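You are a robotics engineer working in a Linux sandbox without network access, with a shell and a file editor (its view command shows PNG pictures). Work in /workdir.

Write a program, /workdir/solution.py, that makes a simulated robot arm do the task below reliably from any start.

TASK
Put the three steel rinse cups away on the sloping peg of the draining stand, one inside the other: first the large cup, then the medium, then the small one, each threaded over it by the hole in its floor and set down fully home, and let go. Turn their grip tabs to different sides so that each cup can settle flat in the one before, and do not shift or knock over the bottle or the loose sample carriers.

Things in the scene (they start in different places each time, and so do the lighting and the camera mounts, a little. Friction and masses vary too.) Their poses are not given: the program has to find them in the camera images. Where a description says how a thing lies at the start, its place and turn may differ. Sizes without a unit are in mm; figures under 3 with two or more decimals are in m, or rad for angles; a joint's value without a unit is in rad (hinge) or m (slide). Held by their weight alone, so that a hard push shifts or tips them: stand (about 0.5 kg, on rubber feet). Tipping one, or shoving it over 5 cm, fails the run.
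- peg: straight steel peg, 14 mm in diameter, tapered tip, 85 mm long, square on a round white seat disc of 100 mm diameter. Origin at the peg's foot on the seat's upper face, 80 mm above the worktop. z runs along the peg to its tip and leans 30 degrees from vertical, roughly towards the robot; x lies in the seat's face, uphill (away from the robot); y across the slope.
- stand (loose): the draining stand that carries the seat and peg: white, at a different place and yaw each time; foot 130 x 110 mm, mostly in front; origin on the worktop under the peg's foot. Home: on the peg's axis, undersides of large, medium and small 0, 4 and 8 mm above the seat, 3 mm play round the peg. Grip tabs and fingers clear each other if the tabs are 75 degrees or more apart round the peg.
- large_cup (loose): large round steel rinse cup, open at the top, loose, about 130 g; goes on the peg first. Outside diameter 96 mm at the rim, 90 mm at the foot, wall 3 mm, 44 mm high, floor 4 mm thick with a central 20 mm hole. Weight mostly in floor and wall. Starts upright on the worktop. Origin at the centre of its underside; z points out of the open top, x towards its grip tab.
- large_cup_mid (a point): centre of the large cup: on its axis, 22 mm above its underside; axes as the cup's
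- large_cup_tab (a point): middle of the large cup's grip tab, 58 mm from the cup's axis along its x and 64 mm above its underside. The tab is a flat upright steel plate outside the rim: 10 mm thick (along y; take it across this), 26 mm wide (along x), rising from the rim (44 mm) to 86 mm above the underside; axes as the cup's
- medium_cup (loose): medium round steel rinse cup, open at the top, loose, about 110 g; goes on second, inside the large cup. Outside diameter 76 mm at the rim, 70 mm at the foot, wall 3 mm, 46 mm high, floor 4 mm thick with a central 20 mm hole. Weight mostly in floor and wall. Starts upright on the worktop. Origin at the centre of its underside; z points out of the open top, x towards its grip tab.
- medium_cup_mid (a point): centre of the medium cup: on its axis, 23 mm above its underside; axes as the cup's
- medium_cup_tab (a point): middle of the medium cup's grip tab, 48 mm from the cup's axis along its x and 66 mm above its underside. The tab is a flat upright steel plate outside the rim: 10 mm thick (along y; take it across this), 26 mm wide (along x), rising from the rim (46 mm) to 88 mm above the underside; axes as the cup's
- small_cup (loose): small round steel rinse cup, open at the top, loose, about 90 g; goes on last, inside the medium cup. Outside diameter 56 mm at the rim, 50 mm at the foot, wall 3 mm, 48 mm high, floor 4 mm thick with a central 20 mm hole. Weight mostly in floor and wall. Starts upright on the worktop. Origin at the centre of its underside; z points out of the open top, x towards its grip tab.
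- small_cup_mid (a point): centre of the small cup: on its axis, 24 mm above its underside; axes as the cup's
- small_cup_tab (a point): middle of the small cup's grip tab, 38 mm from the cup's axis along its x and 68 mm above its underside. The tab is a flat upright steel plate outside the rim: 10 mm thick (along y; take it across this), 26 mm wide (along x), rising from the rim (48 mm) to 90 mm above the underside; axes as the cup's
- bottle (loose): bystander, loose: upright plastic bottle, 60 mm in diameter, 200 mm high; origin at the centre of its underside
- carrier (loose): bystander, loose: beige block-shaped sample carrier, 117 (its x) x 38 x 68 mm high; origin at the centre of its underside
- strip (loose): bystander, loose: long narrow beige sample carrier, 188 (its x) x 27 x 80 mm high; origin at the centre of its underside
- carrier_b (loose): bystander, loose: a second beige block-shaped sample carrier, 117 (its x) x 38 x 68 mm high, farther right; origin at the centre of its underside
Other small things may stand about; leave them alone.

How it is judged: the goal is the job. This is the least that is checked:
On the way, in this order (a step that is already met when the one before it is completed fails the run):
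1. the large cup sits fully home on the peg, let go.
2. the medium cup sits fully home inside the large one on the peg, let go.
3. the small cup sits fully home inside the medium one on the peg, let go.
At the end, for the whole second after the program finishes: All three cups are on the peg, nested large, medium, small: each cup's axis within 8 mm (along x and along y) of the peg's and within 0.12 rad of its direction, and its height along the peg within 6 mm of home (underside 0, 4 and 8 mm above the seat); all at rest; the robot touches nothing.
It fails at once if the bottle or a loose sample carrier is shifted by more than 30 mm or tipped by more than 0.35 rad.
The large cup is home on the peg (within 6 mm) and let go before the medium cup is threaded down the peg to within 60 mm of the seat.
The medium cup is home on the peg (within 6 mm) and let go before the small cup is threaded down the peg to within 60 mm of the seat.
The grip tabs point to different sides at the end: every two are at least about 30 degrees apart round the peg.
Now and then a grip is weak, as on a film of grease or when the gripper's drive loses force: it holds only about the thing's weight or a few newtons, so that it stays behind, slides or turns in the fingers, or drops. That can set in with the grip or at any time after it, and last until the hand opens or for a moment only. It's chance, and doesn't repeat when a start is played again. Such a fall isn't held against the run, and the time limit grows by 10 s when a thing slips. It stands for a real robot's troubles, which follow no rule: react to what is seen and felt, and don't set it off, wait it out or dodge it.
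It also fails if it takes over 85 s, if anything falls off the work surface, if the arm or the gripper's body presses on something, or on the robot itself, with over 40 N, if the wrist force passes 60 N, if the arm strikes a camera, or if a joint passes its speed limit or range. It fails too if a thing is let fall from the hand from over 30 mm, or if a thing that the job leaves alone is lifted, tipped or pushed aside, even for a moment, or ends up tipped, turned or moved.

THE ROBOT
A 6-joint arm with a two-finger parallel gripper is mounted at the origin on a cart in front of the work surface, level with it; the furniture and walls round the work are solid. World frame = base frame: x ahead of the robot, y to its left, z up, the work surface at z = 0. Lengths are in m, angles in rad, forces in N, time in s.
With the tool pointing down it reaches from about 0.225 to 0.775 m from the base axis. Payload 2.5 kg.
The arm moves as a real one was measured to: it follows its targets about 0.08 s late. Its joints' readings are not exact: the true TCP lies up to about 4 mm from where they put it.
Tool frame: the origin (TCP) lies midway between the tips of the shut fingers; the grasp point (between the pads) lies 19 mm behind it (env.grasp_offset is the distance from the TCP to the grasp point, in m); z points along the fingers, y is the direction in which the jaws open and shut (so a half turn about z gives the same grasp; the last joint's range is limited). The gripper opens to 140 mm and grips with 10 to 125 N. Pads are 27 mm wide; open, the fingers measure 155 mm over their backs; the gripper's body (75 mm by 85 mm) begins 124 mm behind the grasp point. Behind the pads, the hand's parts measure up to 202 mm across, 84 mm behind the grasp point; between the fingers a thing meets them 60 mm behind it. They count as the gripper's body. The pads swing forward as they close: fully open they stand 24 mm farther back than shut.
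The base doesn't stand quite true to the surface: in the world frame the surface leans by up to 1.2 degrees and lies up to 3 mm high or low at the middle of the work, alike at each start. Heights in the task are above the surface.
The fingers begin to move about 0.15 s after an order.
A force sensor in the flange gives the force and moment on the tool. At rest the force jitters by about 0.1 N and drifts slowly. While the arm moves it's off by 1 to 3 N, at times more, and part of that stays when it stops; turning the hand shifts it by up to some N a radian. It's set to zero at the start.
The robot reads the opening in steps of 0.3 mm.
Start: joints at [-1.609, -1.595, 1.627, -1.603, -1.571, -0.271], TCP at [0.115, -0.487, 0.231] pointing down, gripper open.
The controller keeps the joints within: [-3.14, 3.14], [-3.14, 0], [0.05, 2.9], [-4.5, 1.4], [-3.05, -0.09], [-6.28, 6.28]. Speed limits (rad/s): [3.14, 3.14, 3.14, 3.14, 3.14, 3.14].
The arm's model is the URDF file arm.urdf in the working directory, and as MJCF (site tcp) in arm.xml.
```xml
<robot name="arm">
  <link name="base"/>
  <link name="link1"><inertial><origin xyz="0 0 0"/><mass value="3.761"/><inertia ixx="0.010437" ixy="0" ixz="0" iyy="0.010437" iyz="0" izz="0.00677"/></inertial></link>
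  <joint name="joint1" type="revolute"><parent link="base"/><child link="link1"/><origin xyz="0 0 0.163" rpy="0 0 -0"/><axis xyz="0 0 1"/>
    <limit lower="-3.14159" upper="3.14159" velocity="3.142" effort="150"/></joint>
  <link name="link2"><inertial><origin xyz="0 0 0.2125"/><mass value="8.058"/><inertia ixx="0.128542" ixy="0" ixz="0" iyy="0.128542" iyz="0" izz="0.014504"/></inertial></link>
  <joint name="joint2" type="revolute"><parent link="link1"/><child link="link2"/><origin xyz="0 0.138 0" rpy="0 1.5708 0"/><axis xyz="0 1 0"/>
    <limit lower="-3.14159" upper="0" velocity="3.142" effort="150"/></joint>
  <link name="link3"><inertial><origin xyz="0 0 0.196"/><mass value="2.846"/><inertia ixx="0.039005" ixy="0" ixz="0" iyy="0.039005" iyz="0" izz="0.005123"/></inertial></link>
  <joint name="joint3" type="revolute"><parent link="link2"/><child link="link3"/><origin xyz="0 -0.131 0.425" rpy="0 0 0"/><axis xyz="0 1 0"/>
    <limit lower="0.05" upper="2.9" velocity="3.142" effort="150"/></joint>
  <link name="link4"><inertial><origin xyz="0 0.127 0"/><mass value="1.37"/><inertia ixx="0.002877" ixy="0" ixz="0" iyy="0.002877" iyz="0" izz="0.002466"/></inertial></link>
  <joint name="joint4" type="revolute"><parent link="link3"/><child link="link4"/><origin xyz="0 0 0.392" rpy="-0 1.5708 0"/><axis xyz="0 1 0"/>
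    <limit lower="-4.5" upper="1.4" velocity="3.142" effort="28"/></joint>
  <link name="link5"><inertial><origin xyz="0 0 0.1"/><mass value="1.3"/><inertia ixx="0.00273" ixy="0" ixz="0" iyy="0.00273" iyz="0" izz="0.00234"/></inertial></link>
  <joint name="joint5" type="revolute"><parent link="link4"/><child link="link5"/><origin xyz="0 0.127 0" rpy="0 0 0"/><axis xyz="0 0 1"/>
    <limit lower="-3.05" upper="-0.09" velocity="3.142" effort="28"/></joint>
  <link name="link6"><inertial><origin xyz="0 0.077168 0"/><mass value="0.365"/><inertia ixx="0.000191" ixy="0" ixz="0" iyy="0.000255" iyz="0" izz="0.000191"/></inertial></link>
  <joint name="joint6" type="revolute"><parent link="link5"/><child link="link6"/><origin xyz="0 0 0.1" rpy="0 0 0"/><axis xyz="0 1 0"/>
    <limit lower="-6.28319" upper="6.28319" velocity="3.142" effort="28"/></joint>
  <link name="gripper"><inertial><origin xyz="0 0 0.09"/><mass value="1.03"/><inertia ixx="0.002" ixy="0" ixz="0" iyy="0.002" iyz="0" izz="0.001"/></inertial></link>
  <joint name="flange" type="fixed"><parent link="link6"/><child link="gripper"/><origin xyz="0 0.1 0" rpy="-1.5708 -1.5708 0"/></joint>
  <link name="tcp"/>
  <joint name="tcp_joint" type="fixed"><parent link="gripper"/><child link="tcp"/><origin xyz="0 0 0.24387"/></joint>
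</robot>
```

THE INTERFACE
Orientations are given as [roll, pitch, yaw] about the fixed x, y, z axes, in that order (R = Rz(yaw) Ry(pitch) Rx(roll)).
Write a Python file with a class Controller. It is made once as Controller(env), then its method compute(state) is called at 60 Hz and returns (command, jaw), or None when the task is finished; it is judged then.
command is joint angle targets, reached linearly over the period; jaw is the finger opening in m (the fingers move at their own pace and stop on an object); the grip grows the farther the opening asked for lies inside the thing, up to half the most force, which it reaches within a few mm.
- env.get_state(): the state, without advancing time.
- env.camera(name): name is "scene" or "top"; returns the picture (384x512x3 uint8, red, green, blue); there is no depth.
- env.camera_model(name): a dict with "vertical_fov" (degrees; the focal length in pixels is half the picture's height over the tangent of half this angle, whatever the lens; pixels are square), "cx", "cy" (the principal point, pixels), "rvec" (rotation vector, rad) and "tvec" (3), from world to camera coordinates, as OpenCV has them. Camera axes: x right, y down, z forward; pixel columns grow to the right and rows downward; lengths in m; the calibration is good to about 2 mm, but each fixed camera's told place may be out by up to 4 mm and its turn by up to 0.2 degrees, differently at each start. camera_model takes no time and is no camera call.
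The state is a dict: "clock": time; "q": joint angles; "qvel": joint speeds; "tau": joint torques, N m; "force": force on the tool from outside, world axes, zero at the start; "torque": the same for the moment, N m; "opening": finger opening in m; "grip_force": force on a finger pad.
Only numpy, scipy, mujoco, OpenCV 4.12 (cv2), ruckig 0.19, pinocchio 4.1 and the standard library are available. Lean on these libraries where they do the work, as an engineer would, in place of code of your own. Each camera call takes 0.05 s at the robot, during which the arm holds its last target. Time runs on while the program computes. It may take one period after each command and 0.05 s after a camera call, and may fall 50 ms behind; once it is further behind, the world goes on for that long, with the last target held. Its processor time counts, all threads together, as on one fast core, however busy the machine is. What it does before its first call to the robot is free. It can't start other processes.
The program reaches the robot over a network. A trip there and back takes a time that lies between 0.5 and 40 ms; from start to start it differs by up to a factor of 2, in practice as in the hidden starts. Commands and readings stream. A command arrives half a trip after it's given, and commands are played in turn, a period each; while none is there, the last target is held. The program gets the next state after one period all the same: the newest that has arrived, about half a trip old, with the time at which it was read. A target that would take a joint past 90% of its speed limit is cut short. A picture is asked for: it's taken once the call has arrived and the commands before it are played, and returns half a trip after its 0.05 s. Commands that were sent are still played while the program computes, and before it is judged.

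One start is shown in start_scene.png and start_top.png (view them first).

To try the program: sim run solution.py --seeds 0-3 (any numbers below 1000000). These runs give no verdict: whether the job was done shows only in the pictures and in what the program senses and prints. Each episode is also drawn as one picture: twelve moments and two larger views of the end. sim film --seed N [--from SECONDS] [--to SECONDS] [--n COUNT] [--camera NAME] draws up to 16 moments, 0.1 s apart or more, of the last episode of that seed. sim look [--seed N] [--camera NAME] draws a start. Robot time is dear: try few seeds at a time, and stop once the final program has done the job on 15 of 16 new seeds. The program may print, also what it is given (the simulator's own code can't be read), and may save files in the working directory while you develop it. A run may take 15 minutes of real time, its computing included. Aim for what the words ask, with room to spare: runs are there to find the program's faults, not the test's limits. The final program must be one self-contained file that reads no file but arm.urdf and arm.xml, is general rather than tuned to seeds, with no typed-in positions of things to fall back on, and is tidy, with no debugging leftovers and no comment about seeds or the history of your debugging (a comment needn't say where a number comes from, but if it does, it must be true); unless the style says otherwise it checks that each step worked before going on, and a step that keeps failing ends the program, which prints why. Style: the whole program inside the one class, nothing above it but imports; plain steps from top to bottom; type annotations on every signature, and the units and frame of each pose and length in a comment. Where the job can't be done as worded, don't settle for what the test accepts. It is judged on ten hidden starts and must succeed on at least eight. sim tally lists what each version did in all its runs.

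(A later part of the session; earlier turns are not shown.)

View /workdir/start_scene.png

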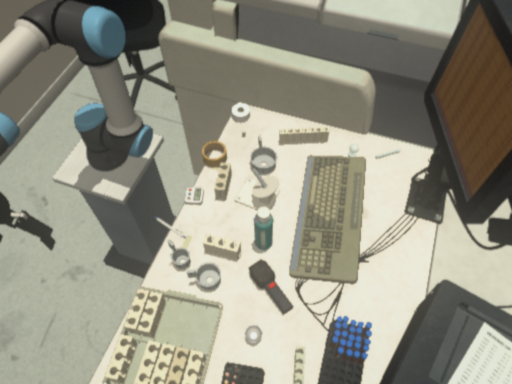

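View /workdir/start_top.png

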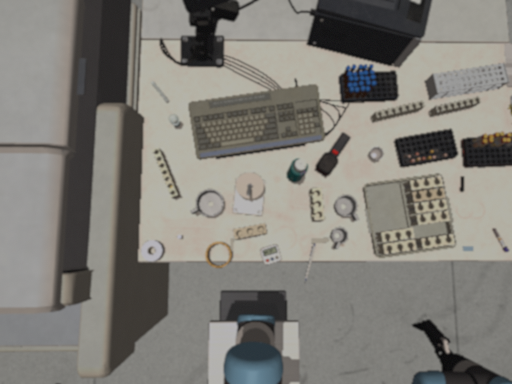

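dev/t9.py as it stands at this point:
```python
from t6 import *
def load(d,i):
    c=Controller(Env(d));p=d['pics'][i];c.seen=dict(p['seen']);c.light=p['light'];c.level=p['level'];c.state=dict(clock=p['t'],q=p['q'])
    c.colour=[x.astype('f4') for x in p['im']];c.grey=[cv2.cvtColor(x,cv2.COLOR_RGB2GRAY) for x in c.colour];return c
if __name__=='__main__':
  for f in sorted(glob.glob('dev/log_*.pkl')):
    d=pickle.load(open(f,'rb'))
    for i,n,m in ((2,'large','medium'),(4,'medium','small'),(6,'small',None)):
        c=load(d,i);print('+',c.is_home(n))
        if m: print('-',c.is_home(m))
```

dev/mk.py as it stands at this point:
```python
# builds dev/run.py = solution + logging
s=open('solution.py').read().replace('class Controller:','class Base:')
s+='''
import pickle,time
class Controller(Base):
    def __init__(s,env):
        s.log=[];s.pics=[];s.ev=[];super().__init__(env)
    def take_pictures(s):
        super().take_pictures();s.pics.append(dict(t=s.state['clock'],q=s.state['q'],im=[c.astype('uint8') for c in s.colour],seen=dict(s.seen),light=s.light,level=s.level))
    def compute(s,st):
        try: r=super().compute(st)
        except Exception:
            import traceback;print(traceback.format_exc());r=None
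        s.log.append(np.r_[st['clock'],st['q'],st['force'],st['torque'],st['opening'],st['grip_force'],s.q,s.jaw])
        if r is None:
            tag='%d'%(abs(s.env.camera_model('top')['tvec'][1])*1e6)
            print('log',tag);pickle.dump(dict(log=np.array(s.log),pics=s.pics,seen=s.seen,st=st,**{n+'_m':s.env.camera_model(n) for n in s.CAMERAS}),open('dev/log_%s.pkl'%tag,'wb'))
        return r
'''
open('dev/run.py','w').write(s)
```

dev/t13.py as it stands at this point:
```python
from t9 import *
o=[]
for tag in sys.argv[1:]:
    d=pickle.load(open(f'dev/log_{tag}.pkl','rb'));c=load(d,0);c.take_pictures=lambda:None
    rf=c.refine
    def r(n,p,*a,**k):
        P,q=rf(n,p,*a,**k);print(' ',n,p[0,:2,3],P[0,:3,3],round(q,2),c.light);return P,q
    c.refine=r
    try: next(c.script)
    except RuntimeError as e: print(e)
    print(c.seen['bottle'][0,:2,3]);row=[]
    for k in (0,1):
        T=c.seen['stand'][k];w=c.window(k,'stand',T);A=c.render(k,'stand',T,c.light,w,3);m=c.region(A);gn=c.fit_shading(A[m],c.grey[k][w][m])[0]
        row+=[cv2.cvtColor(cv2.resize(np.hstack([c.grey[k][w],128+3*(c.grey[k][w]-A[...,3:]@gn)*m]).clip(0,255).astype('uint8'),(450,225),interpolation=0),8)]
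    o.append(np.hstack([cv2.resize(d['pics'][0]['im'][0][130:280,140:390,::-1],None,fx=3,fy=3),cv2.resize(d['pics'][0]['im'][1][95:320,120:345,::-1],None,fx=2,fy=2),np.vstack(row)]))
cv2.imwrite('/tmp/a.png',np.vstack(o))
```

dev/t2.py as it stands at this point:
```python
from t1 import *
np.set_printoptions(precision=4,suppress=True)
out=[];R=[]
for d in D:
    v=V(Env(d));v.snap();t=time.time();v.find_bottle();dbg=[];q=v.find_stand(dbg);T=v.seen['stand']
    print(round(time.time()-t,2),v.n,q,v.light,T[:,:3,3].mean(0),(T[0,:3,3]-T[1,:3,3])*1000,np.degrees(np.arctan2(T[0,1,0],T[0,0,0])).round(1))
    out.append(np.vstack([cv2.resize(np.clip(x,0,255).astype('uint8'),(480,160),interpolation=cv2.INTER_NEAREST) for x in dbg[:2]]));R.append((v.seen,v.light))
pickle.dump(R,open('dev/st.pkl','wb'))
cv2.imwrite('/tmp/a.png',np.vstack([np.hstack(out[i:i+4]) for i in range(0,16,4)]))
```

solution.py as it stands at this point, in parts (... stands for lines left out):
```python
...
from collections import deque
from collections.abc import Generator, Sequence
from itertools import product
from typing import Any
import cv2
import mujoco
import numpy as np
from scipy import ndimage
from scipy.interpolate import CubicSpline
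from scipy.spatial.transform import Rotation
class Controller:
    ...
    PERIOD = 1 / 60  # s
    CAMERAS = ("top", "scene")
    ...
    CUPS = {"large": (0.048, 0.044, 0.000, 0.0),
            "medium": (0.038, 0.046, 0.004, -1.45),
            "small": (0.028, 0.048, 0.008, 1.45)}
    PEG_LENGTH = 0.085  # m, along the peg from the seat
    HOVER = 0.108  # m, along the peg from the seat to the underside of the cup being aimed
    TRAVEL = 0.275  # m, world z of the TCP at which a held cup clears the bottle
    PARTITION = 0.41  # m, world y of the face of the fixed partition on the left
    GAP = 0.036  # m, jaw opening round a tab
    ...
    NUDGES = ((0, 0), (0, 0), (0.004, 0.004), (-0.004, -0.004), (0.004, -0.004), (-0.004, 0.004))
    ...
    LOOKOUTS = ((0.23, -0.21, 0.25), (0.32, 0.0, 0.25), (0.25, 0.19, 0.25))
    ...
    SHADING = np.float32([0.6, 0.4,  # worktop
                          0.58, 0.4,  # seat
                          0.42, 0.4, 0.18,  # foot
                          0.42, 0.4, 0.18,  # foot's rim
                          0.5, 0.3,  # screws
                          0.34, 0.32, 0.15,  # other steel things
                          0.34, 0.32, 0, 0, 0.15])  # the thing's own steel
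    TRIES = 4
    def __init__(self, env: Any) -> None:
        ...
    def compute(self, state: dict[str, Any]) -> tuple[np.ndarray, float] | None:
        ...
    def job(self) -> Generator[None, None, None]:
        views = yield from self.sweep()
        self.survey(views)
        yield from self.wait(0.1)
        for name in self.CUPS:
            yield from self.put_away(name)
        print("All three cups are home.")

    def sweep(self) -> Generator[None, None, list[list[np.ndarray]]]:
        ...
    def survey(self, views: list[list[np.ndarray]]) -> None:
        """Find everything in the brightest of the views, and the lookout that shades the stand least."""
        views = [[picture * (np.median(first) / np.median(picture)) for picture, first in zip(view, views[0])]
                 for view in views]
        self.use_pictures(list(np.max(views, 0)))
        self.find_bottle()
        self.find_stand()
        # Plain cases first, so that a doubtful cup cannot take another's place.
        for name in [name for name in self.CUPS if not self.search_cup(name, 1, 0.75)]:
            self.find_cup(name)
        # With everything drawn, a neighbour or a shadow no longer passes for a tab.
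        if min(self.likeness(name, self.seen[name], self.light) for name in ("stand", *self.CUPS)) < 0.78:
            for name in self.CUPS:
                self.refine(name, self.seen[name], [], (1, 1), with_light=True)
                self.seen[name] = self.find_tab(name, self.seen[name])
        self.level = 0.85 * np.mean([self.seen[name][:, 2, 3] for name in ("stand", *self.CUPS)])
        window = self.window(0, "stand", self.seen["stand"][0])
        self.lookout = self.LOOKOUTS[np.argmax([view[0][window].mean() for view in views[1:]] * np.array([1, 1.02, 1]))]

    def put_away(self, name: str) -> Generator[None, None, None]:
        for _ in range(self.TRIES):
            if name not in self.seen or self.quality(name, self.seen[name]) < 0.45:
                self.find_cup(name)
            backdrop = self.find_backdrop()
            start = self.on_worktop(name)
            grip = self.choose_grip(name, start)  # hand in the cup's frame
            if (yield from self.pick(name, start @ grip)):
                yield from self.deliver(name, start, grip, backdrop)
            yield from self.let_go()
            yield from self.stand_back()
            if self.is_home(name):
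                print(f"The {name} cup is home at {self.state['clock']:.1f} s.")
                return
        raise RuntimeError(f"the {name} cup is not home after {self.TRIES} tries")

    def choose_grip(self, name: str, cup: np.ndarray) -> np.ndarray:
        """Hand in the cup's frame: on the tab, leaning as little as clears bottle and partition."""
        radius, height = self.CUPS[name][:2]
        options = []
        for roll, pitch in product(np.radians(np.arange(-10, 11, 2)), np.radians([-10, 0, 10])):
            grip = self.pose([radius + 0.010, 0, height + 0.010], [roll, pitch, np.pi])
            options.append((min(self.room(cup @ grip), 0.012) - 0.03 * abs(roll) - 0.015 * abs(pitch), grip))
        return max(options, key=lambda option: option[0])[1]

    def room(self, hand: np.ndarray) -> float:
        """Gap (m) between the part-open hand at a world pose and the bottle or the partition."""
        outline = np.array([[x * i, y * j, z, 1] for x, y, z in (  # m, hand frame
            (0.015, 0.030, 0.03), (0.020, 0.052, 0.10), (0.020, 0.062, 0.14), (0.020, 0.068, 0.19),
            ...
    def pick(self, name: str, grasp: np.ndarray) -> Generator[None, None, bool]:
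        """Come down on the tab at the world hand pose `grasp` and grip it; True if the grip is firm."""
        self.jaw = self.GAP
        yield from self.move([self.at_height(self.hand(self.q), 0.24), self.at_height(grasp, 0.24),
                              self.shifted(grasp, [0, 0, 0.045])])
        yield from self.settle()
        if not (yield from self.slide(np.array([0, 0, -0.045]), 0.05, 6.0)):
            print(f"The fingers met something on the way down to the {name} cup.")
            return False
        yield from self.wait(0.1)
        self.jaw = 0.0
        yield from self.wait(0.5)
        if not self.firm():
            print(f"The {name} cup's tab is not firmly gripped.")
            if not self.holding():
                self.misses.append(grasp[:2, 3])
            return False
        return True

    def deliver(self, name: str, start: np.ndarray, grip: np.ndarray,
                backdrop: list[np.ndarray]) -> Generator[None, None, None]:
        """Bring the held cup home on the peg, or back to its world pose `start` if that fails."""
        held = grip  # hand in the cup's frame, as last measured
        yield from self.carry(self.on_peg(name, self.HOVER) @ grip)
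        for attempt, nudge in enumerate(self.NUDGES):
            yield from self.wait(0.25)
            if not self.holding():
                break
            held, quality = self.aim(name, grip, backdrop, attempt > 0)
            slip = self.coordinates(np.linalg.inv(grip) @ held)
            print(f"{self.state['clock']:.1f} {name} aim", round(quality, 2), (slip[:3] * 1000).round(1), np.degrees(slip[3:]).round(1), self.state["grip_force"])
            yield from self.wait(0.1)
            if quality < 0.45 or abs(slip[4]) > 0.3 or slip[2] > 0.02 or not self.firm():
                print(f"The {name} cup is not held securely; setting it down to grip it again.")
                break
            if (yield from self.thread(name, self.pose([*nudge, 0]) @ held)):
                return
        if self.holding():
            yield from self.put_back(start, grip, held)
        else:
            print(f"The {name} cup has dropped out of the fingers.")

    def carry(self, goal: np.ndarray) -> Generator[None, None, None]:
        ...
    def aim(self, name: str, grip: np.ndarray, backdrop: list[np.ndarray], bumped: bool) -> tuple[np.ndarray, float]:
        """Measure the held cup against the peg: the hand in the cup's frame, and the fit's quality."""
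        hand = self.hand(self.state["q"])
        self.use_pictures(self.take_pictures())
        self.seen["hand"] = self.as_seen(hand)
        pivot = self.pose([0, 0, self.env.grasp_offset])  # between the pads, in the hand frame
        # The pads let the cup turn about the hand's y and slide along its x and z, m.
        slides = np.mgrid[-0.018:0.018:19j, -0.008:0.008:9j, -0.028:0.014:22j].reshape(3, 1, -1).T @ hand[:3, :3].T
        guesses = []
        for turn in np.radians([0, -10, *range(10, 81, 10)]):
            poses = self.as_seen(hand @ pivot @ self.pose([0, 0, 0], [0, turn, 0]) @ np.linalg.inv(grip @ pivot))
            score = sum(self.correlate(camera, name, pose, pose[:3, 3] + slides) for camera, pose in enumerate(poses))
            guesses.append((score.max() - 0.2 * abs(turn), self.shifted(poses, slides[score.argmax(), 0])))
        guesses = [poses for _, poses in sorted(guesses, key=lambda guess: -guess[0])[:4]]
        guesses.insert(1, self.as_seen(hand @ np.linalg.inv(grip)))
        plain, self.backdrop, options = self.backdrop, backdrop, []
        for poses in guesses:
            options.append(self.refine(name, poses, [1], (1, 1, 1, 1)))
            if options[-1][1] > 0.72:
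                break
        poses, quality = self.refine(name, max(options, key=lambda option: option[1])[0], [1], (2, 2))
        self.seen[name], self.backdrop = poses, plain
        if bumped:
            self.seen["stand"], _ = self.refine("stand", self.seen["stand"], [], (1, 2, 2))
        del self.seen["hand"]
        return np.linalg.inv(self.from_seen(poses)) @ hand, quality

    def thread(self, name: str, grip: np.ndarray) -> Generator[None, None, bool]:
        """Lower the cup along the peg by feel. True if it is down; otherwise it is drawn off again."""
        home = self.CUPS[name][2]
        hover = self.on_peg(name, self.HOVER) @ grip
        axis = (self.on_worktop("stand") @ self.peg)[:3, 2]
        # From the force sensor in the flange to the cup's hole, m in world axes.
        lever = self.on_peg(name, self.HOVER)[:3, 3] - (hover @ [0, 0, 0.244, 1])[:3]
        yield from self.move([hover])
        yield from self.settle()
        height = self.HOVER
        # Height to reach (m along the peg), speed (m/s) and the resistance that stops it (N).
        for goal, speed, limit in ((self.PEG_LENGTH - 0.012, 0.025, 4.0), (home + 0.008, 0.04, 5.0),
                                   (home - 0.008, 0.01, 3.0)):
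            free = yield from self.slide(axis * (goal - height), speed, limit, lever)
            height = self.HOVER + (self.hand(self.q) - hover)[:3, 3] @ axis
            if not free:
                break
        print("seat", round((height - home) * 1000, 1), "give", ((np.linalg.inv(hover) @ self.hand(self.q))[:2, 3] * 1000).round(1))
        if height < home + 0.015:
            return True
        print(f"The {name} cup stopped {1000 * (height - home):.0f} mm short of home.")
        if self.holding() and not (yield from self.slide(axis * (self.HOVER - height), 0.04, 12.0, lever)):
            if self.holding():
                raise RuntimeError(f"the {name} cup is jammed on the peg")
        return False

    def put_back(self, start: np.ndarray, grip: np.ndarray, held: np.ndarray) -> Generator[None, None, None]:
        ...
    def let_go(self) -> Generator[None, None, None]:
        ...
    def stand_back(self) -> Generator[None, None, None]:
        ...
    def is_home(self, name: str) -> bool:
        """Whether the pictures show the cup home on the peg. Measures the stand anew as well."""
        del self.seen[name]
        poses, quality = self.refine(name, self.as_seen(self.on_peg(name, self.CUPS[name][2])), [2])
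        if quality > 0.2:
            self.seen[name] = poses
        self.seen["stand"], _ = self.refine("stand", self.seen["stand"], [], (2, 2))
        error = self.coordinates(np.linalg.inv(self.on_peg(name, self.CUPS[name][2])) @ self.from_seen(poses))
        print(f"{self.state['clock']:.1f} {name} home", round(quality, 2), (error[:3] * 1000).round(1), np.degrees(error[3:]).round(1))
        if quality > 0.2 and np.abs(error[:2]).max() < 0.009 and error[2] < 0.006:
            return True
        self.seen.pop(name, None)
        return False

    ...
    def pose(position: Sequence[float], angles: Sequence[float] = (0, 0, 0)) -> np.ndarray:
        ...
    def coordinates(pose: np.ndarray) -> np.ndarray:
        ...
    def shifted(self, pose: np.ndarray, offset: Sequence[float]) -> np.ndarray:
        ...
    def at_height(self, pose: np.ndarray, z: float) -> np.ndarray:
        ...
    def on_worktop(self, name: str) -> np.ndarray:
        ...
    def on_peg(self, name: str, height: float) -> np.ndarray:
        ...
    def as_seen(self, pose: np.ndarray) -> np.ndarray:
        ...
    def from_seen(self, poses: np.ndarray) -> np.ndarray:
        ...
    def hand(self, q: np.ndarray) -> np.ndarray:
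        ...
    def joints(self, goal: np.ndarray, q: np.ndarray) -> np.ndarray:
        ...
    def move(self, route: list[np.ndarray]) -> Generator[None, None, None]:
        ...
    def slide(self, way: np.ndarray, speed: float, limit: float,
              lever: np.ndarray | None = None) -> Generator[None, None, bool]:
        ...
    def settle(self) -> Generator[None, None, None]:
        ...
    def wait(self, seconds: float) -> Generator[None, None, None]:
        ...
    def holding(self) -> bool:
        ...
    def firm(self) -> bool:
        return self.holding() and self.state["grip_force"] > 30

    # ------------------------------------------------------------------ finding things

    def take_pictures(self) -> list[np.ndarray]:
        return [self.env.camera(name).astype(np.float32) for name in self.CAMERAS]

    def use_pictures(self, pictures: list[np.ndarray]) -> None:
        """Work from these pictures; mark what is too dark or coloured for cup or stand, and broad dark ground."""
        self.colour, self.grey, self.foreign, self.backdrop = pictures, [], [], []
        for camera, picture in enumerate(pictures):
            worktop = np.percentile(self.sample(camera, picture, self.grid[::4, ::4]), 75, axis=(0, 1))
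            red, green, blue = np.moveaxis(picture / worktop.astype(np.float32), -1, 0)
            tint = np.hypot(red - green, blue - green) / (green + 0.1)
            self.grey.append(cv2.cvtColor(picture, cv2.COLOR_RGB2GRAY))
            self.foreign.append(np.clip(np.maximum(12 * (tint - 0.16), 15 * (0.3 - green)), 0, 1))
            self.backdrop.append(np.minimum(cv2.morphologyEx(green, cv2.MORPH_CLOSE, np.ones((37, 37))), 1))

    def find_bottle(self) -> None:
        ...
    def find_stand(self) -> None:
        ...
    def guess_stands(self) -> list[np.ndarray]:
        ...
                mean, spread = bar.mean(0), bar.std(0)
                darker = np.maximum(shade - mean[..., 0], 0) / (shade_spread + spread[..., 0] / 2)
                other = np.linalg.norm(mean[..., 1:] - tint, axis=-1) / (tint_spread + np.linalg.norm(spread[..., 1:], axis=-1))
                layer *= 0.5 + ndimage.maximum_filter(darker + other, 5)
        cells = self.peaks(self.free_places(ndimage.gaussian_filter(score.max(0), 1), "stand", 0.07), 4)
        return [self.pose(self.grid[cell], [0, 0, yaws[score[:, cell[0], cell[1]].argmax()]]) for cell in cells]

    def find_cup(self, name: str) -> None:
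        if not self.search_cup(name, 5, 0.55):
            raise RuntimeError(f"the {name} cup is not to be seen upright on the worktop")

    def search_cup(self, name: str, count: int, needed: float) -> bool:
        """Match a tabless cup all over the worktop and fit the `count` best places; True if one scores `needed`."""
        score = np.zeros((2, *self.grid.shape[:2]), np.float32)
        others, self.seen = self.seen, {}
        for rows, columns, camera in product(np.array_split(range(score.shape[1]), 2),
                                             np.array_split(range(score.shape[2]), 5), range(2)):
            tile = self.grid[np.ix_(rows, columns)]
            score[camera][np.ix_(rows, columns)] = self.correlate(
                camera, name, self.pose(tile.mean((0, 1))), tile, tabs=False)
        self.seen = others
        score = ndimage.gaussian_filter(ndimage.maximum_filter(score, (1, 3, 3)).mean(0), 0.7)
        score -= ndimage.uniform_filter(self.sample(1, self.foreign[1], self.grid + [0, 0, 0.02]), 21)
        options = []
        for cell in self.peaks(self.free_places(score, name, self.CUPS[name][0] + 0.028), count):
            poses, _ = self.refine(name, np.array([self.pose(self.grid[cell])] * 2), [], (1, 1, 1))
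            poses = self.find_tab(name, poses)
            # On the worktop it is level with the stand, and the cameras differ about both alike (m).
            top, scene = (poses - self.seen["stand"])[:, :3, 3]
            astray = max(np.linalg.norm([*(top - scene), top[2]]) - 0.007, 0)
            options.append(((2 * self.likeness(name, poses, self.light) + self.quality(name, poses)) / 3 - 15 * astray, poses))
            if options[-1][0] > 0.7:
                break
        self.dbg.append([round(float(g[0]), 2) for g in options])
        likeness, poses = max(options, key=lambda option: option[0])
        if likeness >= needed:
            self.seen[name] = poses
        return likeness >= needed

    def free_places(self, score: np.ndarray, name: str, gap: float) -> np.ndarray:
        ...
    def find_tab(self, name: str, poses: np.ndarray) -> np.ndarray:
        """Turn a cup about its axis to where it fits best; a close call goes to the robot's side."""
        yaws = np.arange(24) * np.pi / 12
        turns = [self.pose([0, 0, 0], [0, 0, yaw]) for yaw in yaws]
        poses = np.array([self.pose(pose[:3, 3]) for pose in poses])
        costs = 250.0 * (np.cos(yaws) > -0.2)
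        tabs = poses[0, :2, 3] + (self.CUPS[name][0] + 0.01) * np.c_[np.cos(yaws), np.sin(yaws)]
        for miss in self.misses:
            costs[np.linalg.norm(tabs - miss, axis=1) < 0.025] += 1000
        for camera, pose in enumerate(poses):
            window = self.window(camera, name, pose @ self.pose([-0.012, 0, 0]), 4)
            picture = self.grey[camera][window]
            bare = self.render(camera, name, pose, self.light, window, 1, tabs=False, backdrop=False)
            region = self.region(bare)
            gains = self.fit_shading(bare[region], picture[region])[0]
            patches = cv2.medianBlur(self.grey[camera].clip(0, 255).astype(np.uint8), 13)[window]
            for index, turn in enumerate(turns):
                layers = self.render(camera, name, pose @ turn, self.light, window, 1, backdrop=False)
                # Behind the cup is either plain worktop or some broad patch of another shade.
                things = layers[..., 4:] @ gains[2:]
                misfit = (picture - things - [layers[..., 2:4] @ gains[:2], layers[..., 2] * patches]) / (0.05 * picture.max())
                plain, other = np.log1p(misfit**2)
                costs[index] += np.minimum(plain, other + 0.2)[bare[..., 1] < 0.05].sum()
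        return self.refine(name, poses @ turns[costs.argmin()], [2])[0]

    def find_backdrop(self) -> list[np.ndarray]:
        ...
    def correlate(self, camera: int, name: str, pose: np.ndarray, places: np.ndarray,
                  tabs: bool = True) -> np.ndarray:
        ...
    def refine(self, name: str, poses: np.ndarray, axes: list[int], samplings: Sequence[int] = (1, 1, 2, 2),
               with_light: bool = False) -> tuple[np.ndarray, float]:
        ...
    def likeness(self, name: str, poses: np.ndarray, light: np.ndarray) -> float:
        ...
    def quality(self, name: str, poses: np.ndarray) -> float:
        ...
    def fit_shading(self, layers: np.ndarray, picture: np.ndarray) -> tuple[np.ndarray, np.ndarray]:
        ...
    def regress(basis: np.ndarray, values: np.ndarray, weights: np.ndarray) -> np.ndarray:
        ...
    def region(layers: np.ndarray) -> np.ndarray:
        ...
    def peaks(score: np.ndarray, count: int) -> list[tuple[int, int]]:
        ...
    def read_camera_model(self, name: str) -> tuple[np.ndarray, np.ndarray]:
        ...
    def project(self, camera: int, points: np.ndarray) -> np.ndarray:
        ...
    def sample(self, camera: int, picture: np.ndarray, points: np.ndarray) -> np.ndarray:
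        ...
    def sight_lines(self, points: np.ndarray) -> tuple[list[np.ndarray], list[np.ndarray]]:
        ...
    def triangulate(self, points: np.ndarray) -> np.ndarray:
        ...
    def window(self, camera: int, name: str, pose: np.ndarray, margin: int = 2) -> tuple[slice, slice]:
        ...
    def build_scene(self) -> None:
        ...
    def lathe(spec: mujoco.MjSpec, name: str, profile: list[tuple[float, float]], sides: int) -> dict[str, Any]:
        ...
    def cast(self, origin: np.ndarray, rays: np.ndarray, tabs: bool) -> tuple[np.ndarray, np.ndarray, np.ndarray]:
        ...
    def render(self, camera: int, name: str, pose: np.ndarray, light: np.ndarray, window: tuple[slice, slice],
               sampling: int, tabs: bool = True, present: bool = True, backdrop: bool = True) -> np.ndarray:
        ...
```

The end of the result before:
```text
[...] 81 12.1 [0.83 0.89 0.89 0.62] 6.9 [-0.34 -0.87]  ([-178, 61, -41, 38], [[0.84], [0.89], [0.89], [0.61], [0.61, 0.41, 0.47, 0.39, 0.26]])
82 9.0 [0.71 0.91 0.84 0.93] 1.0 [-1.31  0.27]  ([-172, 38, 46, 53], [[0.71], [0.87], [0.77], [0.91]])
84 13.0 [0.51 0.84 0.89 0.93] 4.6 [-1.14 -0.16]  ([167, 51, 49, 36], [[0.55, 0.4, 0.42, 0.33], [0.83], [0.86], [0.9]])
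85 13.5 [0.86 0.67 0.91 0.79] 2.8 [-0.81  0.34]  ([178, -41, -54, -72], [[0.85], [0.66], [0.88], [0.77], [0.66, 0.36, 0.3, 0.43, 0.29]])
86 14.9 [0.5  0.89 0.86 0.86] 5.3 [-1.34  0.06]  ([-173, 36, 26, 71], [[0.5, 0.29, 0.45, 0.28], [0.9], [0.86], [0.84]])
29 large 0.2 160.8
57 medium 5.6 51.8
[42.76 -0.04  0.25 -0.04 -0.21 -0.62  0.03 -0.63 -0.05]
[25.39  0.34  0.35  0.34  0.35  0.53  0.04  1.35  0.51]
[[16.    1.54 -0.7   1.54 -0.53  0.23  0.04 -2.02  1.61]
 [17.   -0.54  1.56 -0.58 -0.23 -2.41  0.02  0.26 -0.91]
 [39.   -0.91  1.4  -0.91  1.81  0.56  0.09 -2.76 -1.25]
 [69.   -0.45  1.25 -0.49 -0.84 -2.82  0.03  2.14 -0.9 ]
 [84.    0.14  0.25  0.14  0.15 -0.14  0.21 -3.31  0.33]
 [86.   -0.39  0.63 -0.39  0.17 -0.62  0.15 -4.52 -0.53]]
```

```bash
cd /workdir; python - <<'E'
s=open('solution.py').read()
def between(a,b,new):
    global s
    i=s.index(a);j=s.index(b,i) if b else len(s);s=s[:i]+new+s[j:]
def rep(a,b):
    global s
    assert a in s,a
    s=s.replace(a,b)
between('''        views = [[picture * (np.median''','        self.find_bottle()','''        self.use_brightest(views)
''')
rep("    def use_pictures(",'''    def use_brightest(self, views: list[list[np.ndarray]]) -> None:
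        """Work from the brightest value each pixel has in the views, which leaves out the arm's shadow."""
        evened = [[picture * (first.mean() / picture.mean()) for picture, first in zip(view, views[0])] for view in views]
        self.use_pictures(list(np.max(evened, 0)))

    def use_pictures('''.replace("first.mean() / picture.mean()","np.median(first) / np.median(picture)"))
between("    def put_away(","    def choose_grip",'''    def put_away(self, name: str) -> Generator[None, None, None]:
        for _ in range(self.TRIES):
            backdrop = self.find_backdrop()
            start = self.on_worktop(name)
            grip = self.choose_grip(name, start)  # hand in the cup's frame
            seated = (yield from self.pick(name, start @ grip)) and (yield from self.deliver(name, start, grip, backdrop))
            yield from self.let_go()
            yield from self.stand_back()
            if self.is_home(name):
                return
            if self.search_cup(name, 1, 0.75):
                continue
            self.use_brightest((yield from self.sweep()))
            if self.is_home(name):
                return
            if not seated:
                self.find_cup(name)
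            elif not self.search_cup(name, 2, 0.7):
                print(f"The {name} cup was felt to seat and is nowhere else, but the pictures do not confirm it.")
                self.seen[name] = self.as_seen(self.on_peg(name, self.CUPS[name][2]))
                return
        raise RuntimeError(f"the {name} cup is not home after {self.TRIES} tries")

''')
rep('''            yield from self.put_away(name)
        print("All three cups are home.")''','''            yield from self.put_away(name)
            print(f"The {name} cup is home at {self.state['clock']:.1f} s.")''')
rep('''backdrop: list[np.ndarray]) -> Generator[None, None, None]:
        """Bring the held cup home on the peg, or back to its world pose `start` if that fails."""''','''backdrop: list[np.ndarray]) -> Generator[None, None, bool]:
        """Bring the held cup home on the peg (True), or back to its world pose `start` if that fails."""''')
rep("@ held)):\n                return\n","@ held)):\n                return True\n")
rep('''has dropped out of the fingers.")
''','''has slipped out of the fingers.")
        return False
''')
rep('''            self.seen["stand"], _ = self.refine("stand", self.seen["stand"], [], (1, 2, 2))
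''','''            self.follow_stand()
''')
rep('''        self.seen["stand"], _ = self.refine("stand", self.seen["stand"], [], (2, 2))
''','''        self.follow_stand()
''')
rep("    def find_cup(",'''    def follow_stand(self) -> None:
        """Take a new fit of the stand if it has plainly been shifted."""
        before = self.seen["stand"]
        poses, quality = self.refine("stand", before, [], (1, 1, 2))
        if np.linalg.norm(poses - before) > 0.002 and quality > max(self.quality("stand", before) + 0.05, 0.6):
            self.seen["stand"] = poses

    def find_cup(''')
rep('''            options.append(((2 * self.likeness(name, poses, self.light) + self.quality(name, poses)) / 3 - 15 * astray, poses))
''','''            missed = sum(np.linalg.norm(poses[0, :2, 3] - miss) < self.CUPS[name][0] + 0.025 for miss in self.misses)
            fit = (2 * self.likeness(name, poses, self.light) + self.quality(name, poses)) / 3
            options.append((fit - 15 * astray - 0.1 * missed, poses))
''')
s=''.join(l for l in s.splitlines(True) if 'self.dbg' not in l)
open('solution.py','w').write(s)
s=open('dev/mk.py').read()
s=s.replace('''    def take_pictures(s):
        super().take_pictures();''','''    def use_pictures(s,p):
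        super().use_pictures(p);''')
s+='''
t=s.replace("        s.log.append(","""        if r is not None:
            s.held=s.__dict__.get('held',0)+1 if s.jaw==0 else 0
            s.n=s.__dict__.get('n',0)+(s.held==1)
            a,b={1:(80,100),3:(100,9999),5:(330,9999)}.get(s.n,(0,0))
            if a<s.held<b: r=(r[0],0.0101)
        s.log.append(""")
open('dev/run_slip.py','w').write(t)
'''
open('dev/mk.py','w').write(s)
E
mv dev/log_* dev/old; python dev/mk.py; sim run dev/run_slip.py --seeds 3-4
```

```text
seed 3: ran (39.65 s, 7.71 s of it while the program computed)
  peaks (forces smoothed over 0.04 s; joint_speed as a share of its limit): {'wrist_N': 6.14, 'joint_speed': 0.74}
  printed:
    The large cup has slipped out of the fingers.
    13.9 large home -0.09 [  2.4   1.3 -11.5] [0.  0.  7.3]
    20.6 large aim 0.86 [ 0.5  1.4 -0.8] [-0. -0. -0.] 63.002318143844604
    seat -0.2 give [-0. -0.]
    28.0 large home 0.79 [ 2.2 -0.2 -0.7] [-0.   0.  -0.6]
    The large cup is home at 28.0 s.
    The medium cup's tab is not firmly gripped.
    33.8 medium home -1.72 [-0.2 -1.3  0.2] [0.  0.  3.9]
    Traceback (most recent call last):
      File "/workdir/dev/run_slip.py", line 852, in compute
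        try: r=super().compute(st)
               ~~~~~~~~~~~~~~~^^^^
      File "/workdir/dev/run_slip.py", line 82, in compute
        next(self.script)
        ~~~~^^^^^^^^^^^^^
      File "/workdir/dev/run_slip.py", line 97, in job
        yield from self.put_away(name)
      File "/workdir/dev/run_slip.py", line 138, in put_away
        if self.is_home(name):
           ~~~~~~~~~~~~^^^^^^
      File "/workdir/dev/run_slip.py", line 299, in is_home
        del self.seen[name]
            ~~~~~~~~~^^^^^^
    KeyError: 'medium'
    
    log 594371
seed 4: ran (51.03 s, 8.82 s of it while the program computed)
  peaks (forces smoothed over 0.04 s; joint_speed as a share of its limit): {'wrist_N': 4.88, 'joint_speed': 0.75}
  printed:
    The large cup has slipped out of the fingers.
    14.4 large home -0.07 [-1.5  6.1 -4.2] [0.  0.  3.4]
    21.2 large aim 0.84 [-2.2 -1.5 -4.7] [ 0.  -1.1  0. ] 64.03585195541382
    seat 2.7 give [-2. -0.]
    28.4 large home 0.82 [ 3.6 -1.   0.5] [ 0.   0.  -0.5]
    The large cup is home at 28.4 s.
    36.5 medium aim -0.75 [30.3  4.7 -4.8] [ -0.  -34.7   0. ] 0.0
    The medium cup is not held securely; setting it down to grip it again.
    45.7 medium home -1.88 [-1.6  3.3 -7.2] [-0.  0.  0.]
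    Traceback (most recent call last):
      File "/workdir/dev/run_slip.py", line 852, in compute
        try: r=super().compute(st)
               ~~~~~~~~~~~~~~~^^^^
      File "/workdir/dev/run_slip.py", line 82, in compute
        next(self.script)
        ~~~~^^^^^^^^^^^^^
      File "/workdir/dev/run_slip.py", line 97, in job
        yield from self.put_away(name)
      File "/workdir/dev/run_slip.py", line 138, in put_away
        if self.is_home(name):
           ~~~~~~~~~~~~^^^^^^
      File "/workdir/dev/run_slip.py", line 299, in is_home
        del self.seen[name]
            ~~~~~~~~~^^^^^^
    KeyError: 'medium'
    
    log 618986
seed 3 drawn, picture: /workdir/pics/film_113_3.png
seed 4 drawn, picture: /workdir/pics/film_113_4.png
2 run
```

```bash
cd /workdir; sed -i 's/^        del self.seen\[name\]$/        self.seen.pop(name, None)/' solution.py; cat > dev/t24.py <<'E'
from t9 import *
o=[]
for tag in sys.argv[1:]:
    d=pickle.load(open(f'dev/log_{tag}.pkl','rb'));L=d['log']
    ix=[0]+[i for i,p in enumerate(d['pics']) if i and abs(load(d,i).hand(p['q'])[2,3]-.25)<.004];ix=[ix[0],ix[1],ix[-1]]
    o.append(np.hstack([cv2.resize(d['pics'][i]['im'][0][130:280,140:390,::-1],None,fx=2.6,fy=2.6,interpolation=2) for i in ix]))
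    o.append(np.hstack([cv2.resize(d['pics'][i]['im'][1][110:310,110:360,::-1],None,fx=2.6,fy=2.6,interpolation=2) for i in ix]))
    print(L[(L[:,0]>30.5)&(L[:,0]<33)][::8][:,[0,13,14,21]].T)
cv2.imwrite('/tmp/a.png',np.vstack(o))
E
python dev/t24.py 594371 618986
```

View /tmp/a.png

```text
[[30.5167 30.65   30.7833 30.9167 31.05   31.1833 31.3167 31.45   31.5833 31.7167 31.85   31.9833 32.1167 32.25   32.3833 32.5167 32.65   32.7833 32.9167]
 [ 0.036   0.036   0.036   0.036   0.036   0.036   0.0337  0.0018  0.      0.      0.01    0.0278  0.0281  0.0281  0.0281  0.0281  0.0281  0.0281  0.0281]
 [ 0.      0.      0.      0.      0.      0.      0.      0.      0.      0.      0.      0.      0.      0.      0.      0.      0.      0.      0.    ]
 [ 0.036   0.036   0.036   0.036   0.036   0.      0.      0.      0.      0.028   0.028   0.028   0.028   0.028   0.028   0.028   0.028   0.028   0.028 ]]
[[30.5167 30.65   30.7833 30.9167 31.05   31.1833 31.3167 31.45   31.5833 31.7167 31.85   31.9833 32.1167 32.25   32.3833 32.5167 32.65   32.7833 32.9167]
 [ 0.036   0.036   0.036   0.036   0.036   0.036   0.036   0.036   0.036   0.036   0.036   0.036   0.036   0.0337  0.0079  0.0079  0.0079  0.0079  0.0079]
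 [ 0.      0.      0.      0.      0.      0.      0.      0.      0.      0.      0.      0.      0.      0.     63.8639 64.0893 64.0094 63.7763 63.7699]
 [ 0.036   0.036   0.036   0.036   0.036   0.036   0.036   0.036   0.036   0.036   0.036   0.036   0.      0.      0.      0.      0.      0.      0.    ]]
```

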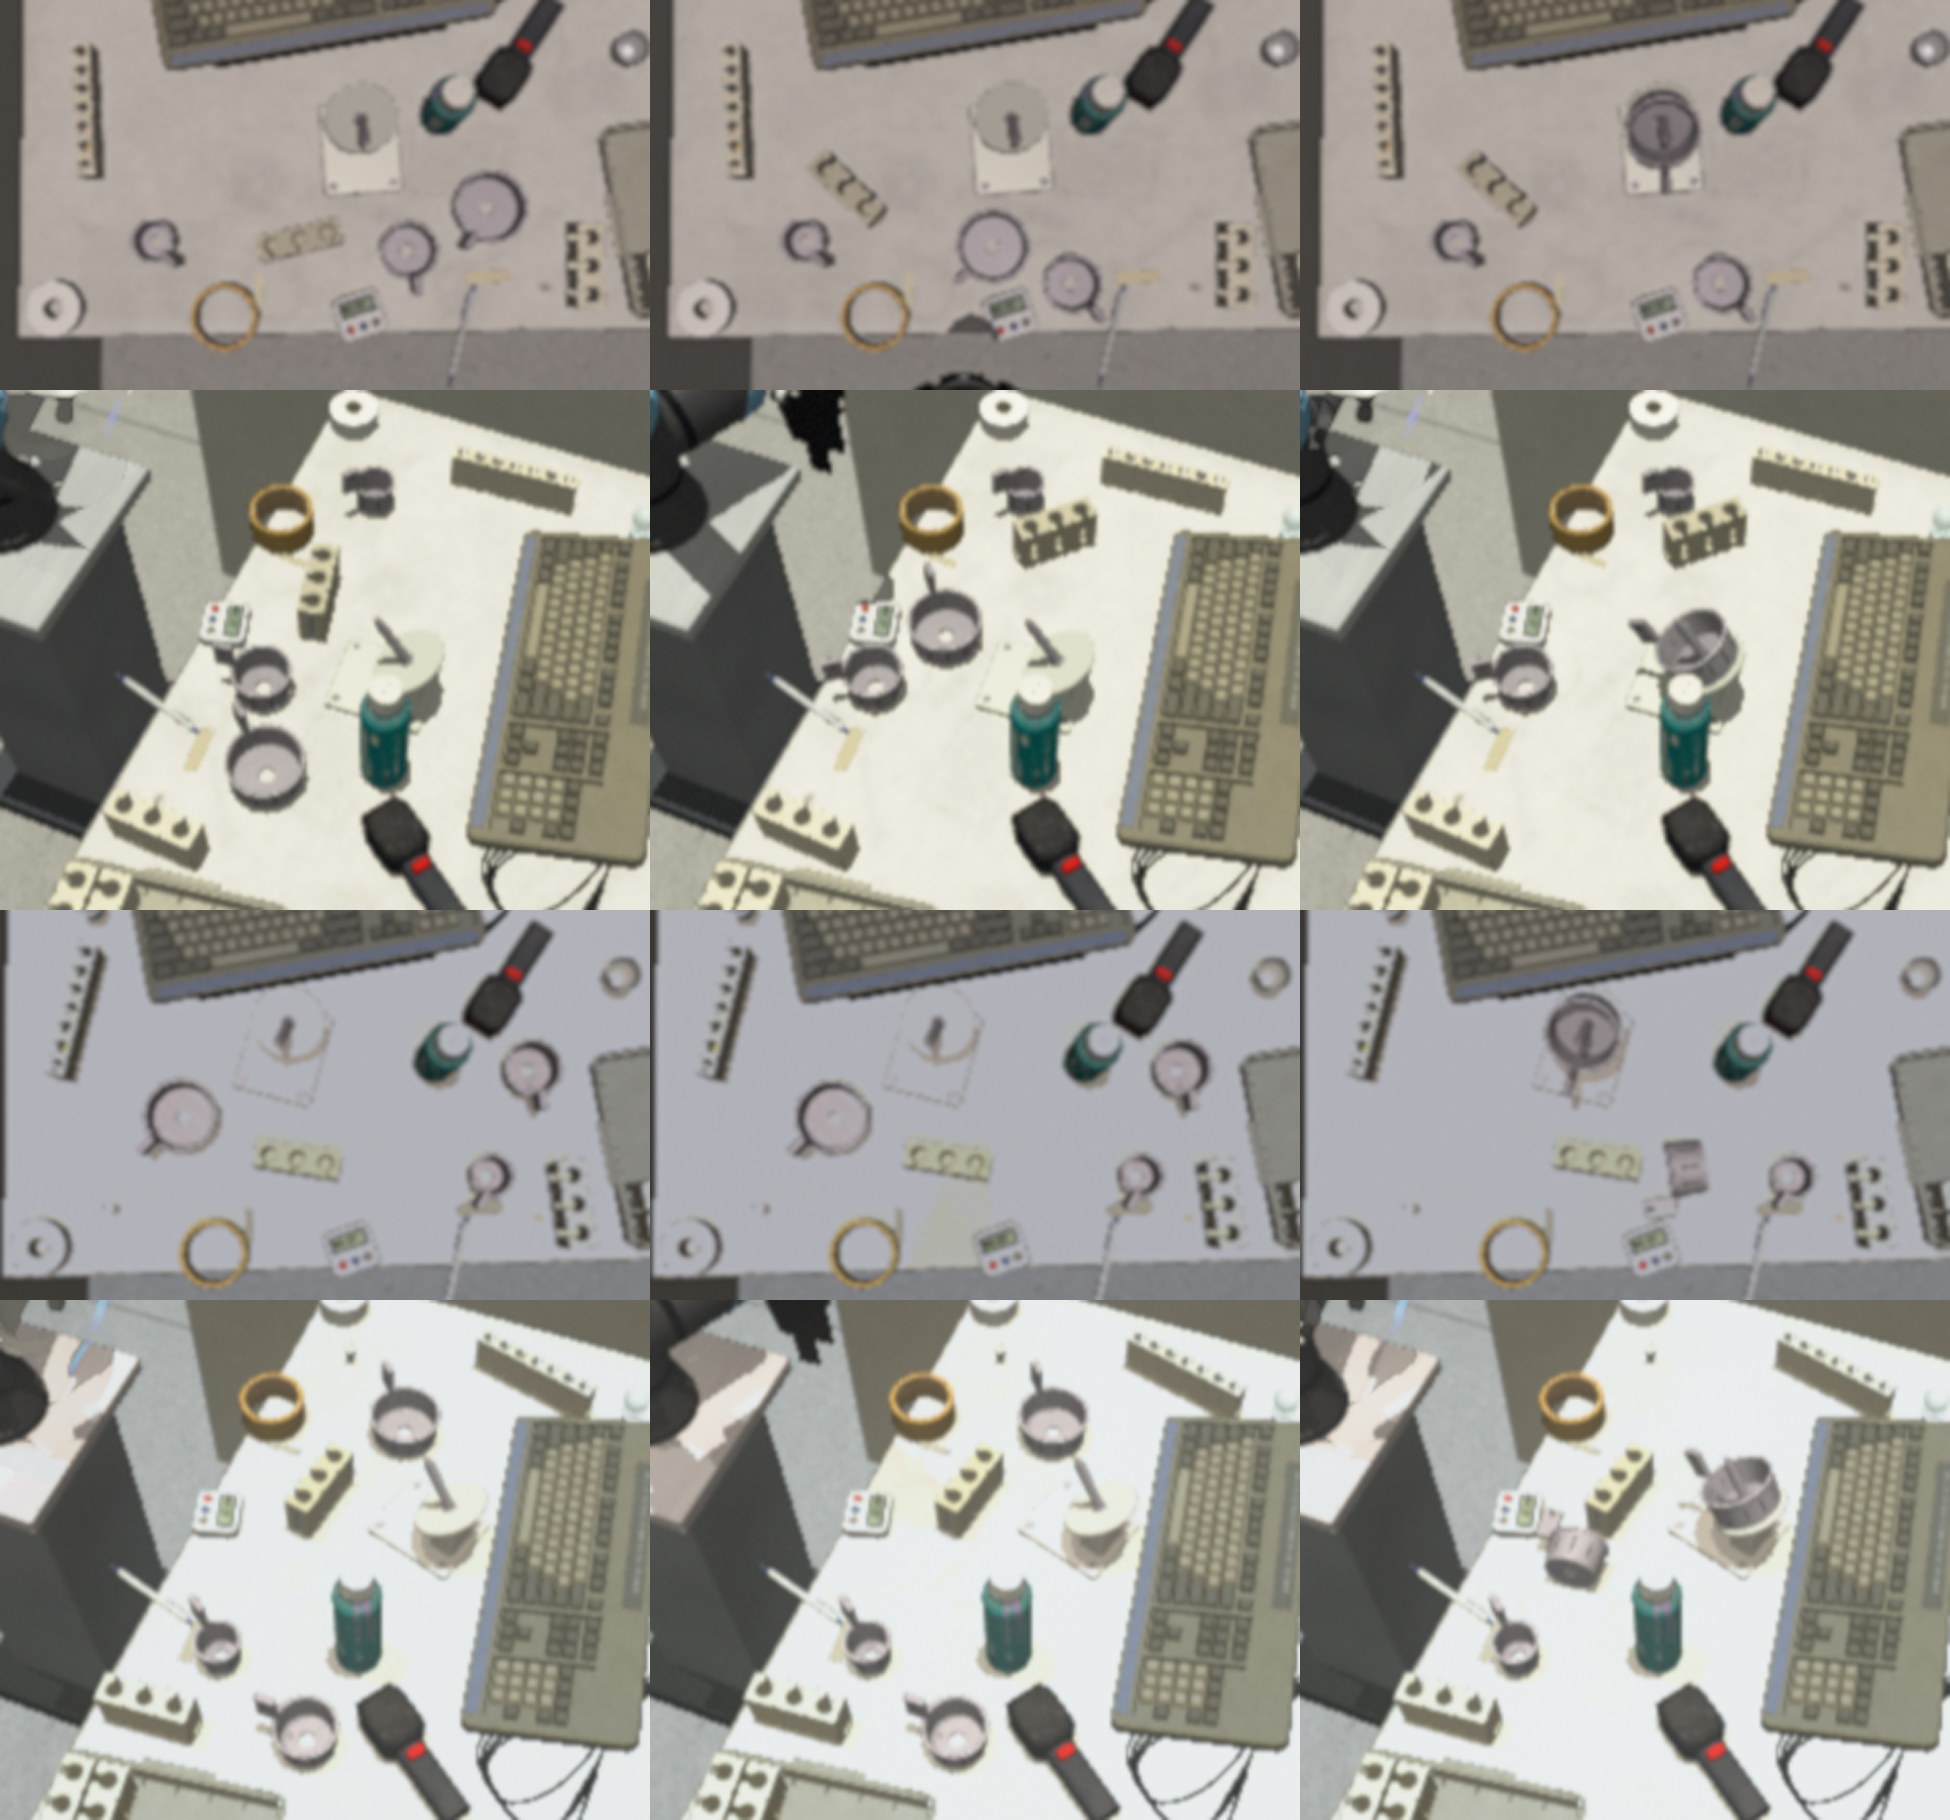

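```bash
cd /workdir; python - <<'E'
s=open('solution.py').read()
s=s.replace('''        for _ in range(self.TRIES):
            backdrop''','''        if self.quality(name, self.seen[name]) < 0.5:  # shifted since the survey, or only in the arm's shadow
            self.search_cup(name, 2, 0.7)
        for _ in range(self.TRIES):
            backdrop''').replace("axis=1) < 0.025] += 1000","axis=1) < 0.02] += 1000")
open('solution.py','w').write(s)
E
sed -i 's/0.0101/0.0099/; s/{1:(80,100),3:(100,9999),5:(330,9999)}/{1:(80,125),3:(100,9999)}/' dev/mk.py; python dev/mk.py; sim run dev/run_slip.py --seeds 5-6
```

```text
seed 5: ran (76.23 s, 10.18 s of it while the program computed)
  peaks (forces smoothed over 0.04 s; joint_speed as a share of its limit): {'wrist_N': 9.25, 'joint_speed': 0.75}
  printed:
    11.3 large aim 0.77 [18.4 -2.  20.7] [ -0.  -69.5   0. ] 62.35722133616946
    The large cup is not held securely; setting it down to grip it again.
    17.2 large home -0.74 [-3.   4.9 -4.4] [ 0.   0.  -0.6]
    24.5 large aim 0.81 [-0.7 -1.7 -0.9] [-0. -0.  0.] 63.421372175216675
    seat 0.7 give [-0.1  0. ]
    31.9 large home 0.8 [ 3.8 -0.9 -0.6] [ 0.   0.  -1.5]
    The large cup is home at 31.9 s.
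    38.3 medium aim 0.73 [ 1.  -1.2 -1.8] [-0.  -0.9  0. ] 2.1281933784484863
    The medium cup is not held securely; setting it down to grip it again.
    46.0 medium home -0.45 [ 2.2  0.1 -1.8] [ 0.   0.  -0.8]
    52.2 medium aim 0.75 [ 0.8 -0.9 -2.9] [-0.  -0.7  0. ] 63.97400736808777
    seat 1.2 give [-1.3 -0. ]
    60.2 medium home 0.48 [ 1.4  1.5 -0.5] [0.  0.  1.5]
    The medium cup is home at 60.2 s.
    66.7 small aim 0.76 [ 3.4  1.7 -2. ] [ 0.  -7.3 -0. ] 68.11328172683716
    seat 2.5 give [-12.3   0. ]
    74.1 small home 0.37 [-0.1 -2.9  0.3] [-0.   0.   2.1]
    The small cup is home at 74.1 s.
    log 603753
seed 6: ran (81.63 s, 10.48 s of it while the program computed)
  peaks (forces smoothed over 0.04 s; joint_speed as a share of its limit): {'wrist_N': 7.2, 'joint_speed': 0.75}
  printed:
    13.6 large aim 0.84 [15.2 -1.8 21. ] [ -0.  -61.6   0. ] 62.26791077060625
    The large cup is not held securely; setting it down to grip it again.
    19.8 large home -0.55 [-3.3  7.2 -2.6] [0.  0.  1.6]
    26.1 large aim 0.88 [-0.5 -2.  -1.2] [ 0.  -2.5 -0. ] 63.75335454940796
    seat 0.9 give [-4.7  0. ]
    33.3 large home 0.83 [ 3.6 -1.4 -0. ] [ 0.   0.  -0.3]
    The large cup is home at 33.3 s.
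    41.0 medium aim 0.86 [12.  -1.3  4.8] [ -0.  -25.3  -0. ] 2.009328491985798
    The medium cup is not held securely; setting it down to grip it again.
    50.0 medium home -1.97 [-0.8 -0.9 -3.5] [-0.   0.   3.7]
    57.9 medium aim 0.83 [ 5.5 -2.6 -0. ] [ 0.  -5.9  0. ] 68.04042220115662
    seat 2.1 give [-10.6  -0. ]
    66.1 medium home 0.59 [ 1.2  2.4 -0.4] [-0.   0.   0.7]
    The medium cup is home at 66.1 s.
    72.4 small aim 0.82 [-0.6  2.8 -1. ] [-0.   0.4  0. ] 64.52337384223938
    seat 1.7 give [0.7 0. ]
    79.7 small home 0.49 [ 0.3 -2.9 -0.2] [-0.   0.   0.1]
    The small cup is home at 79.7 s.
    log 591879
seed 5 drawn, picture: /workdir/pics/film_115_5.png
seed 6 drawn, picture: /workdir/pics/film_115_6.png
2 run
```

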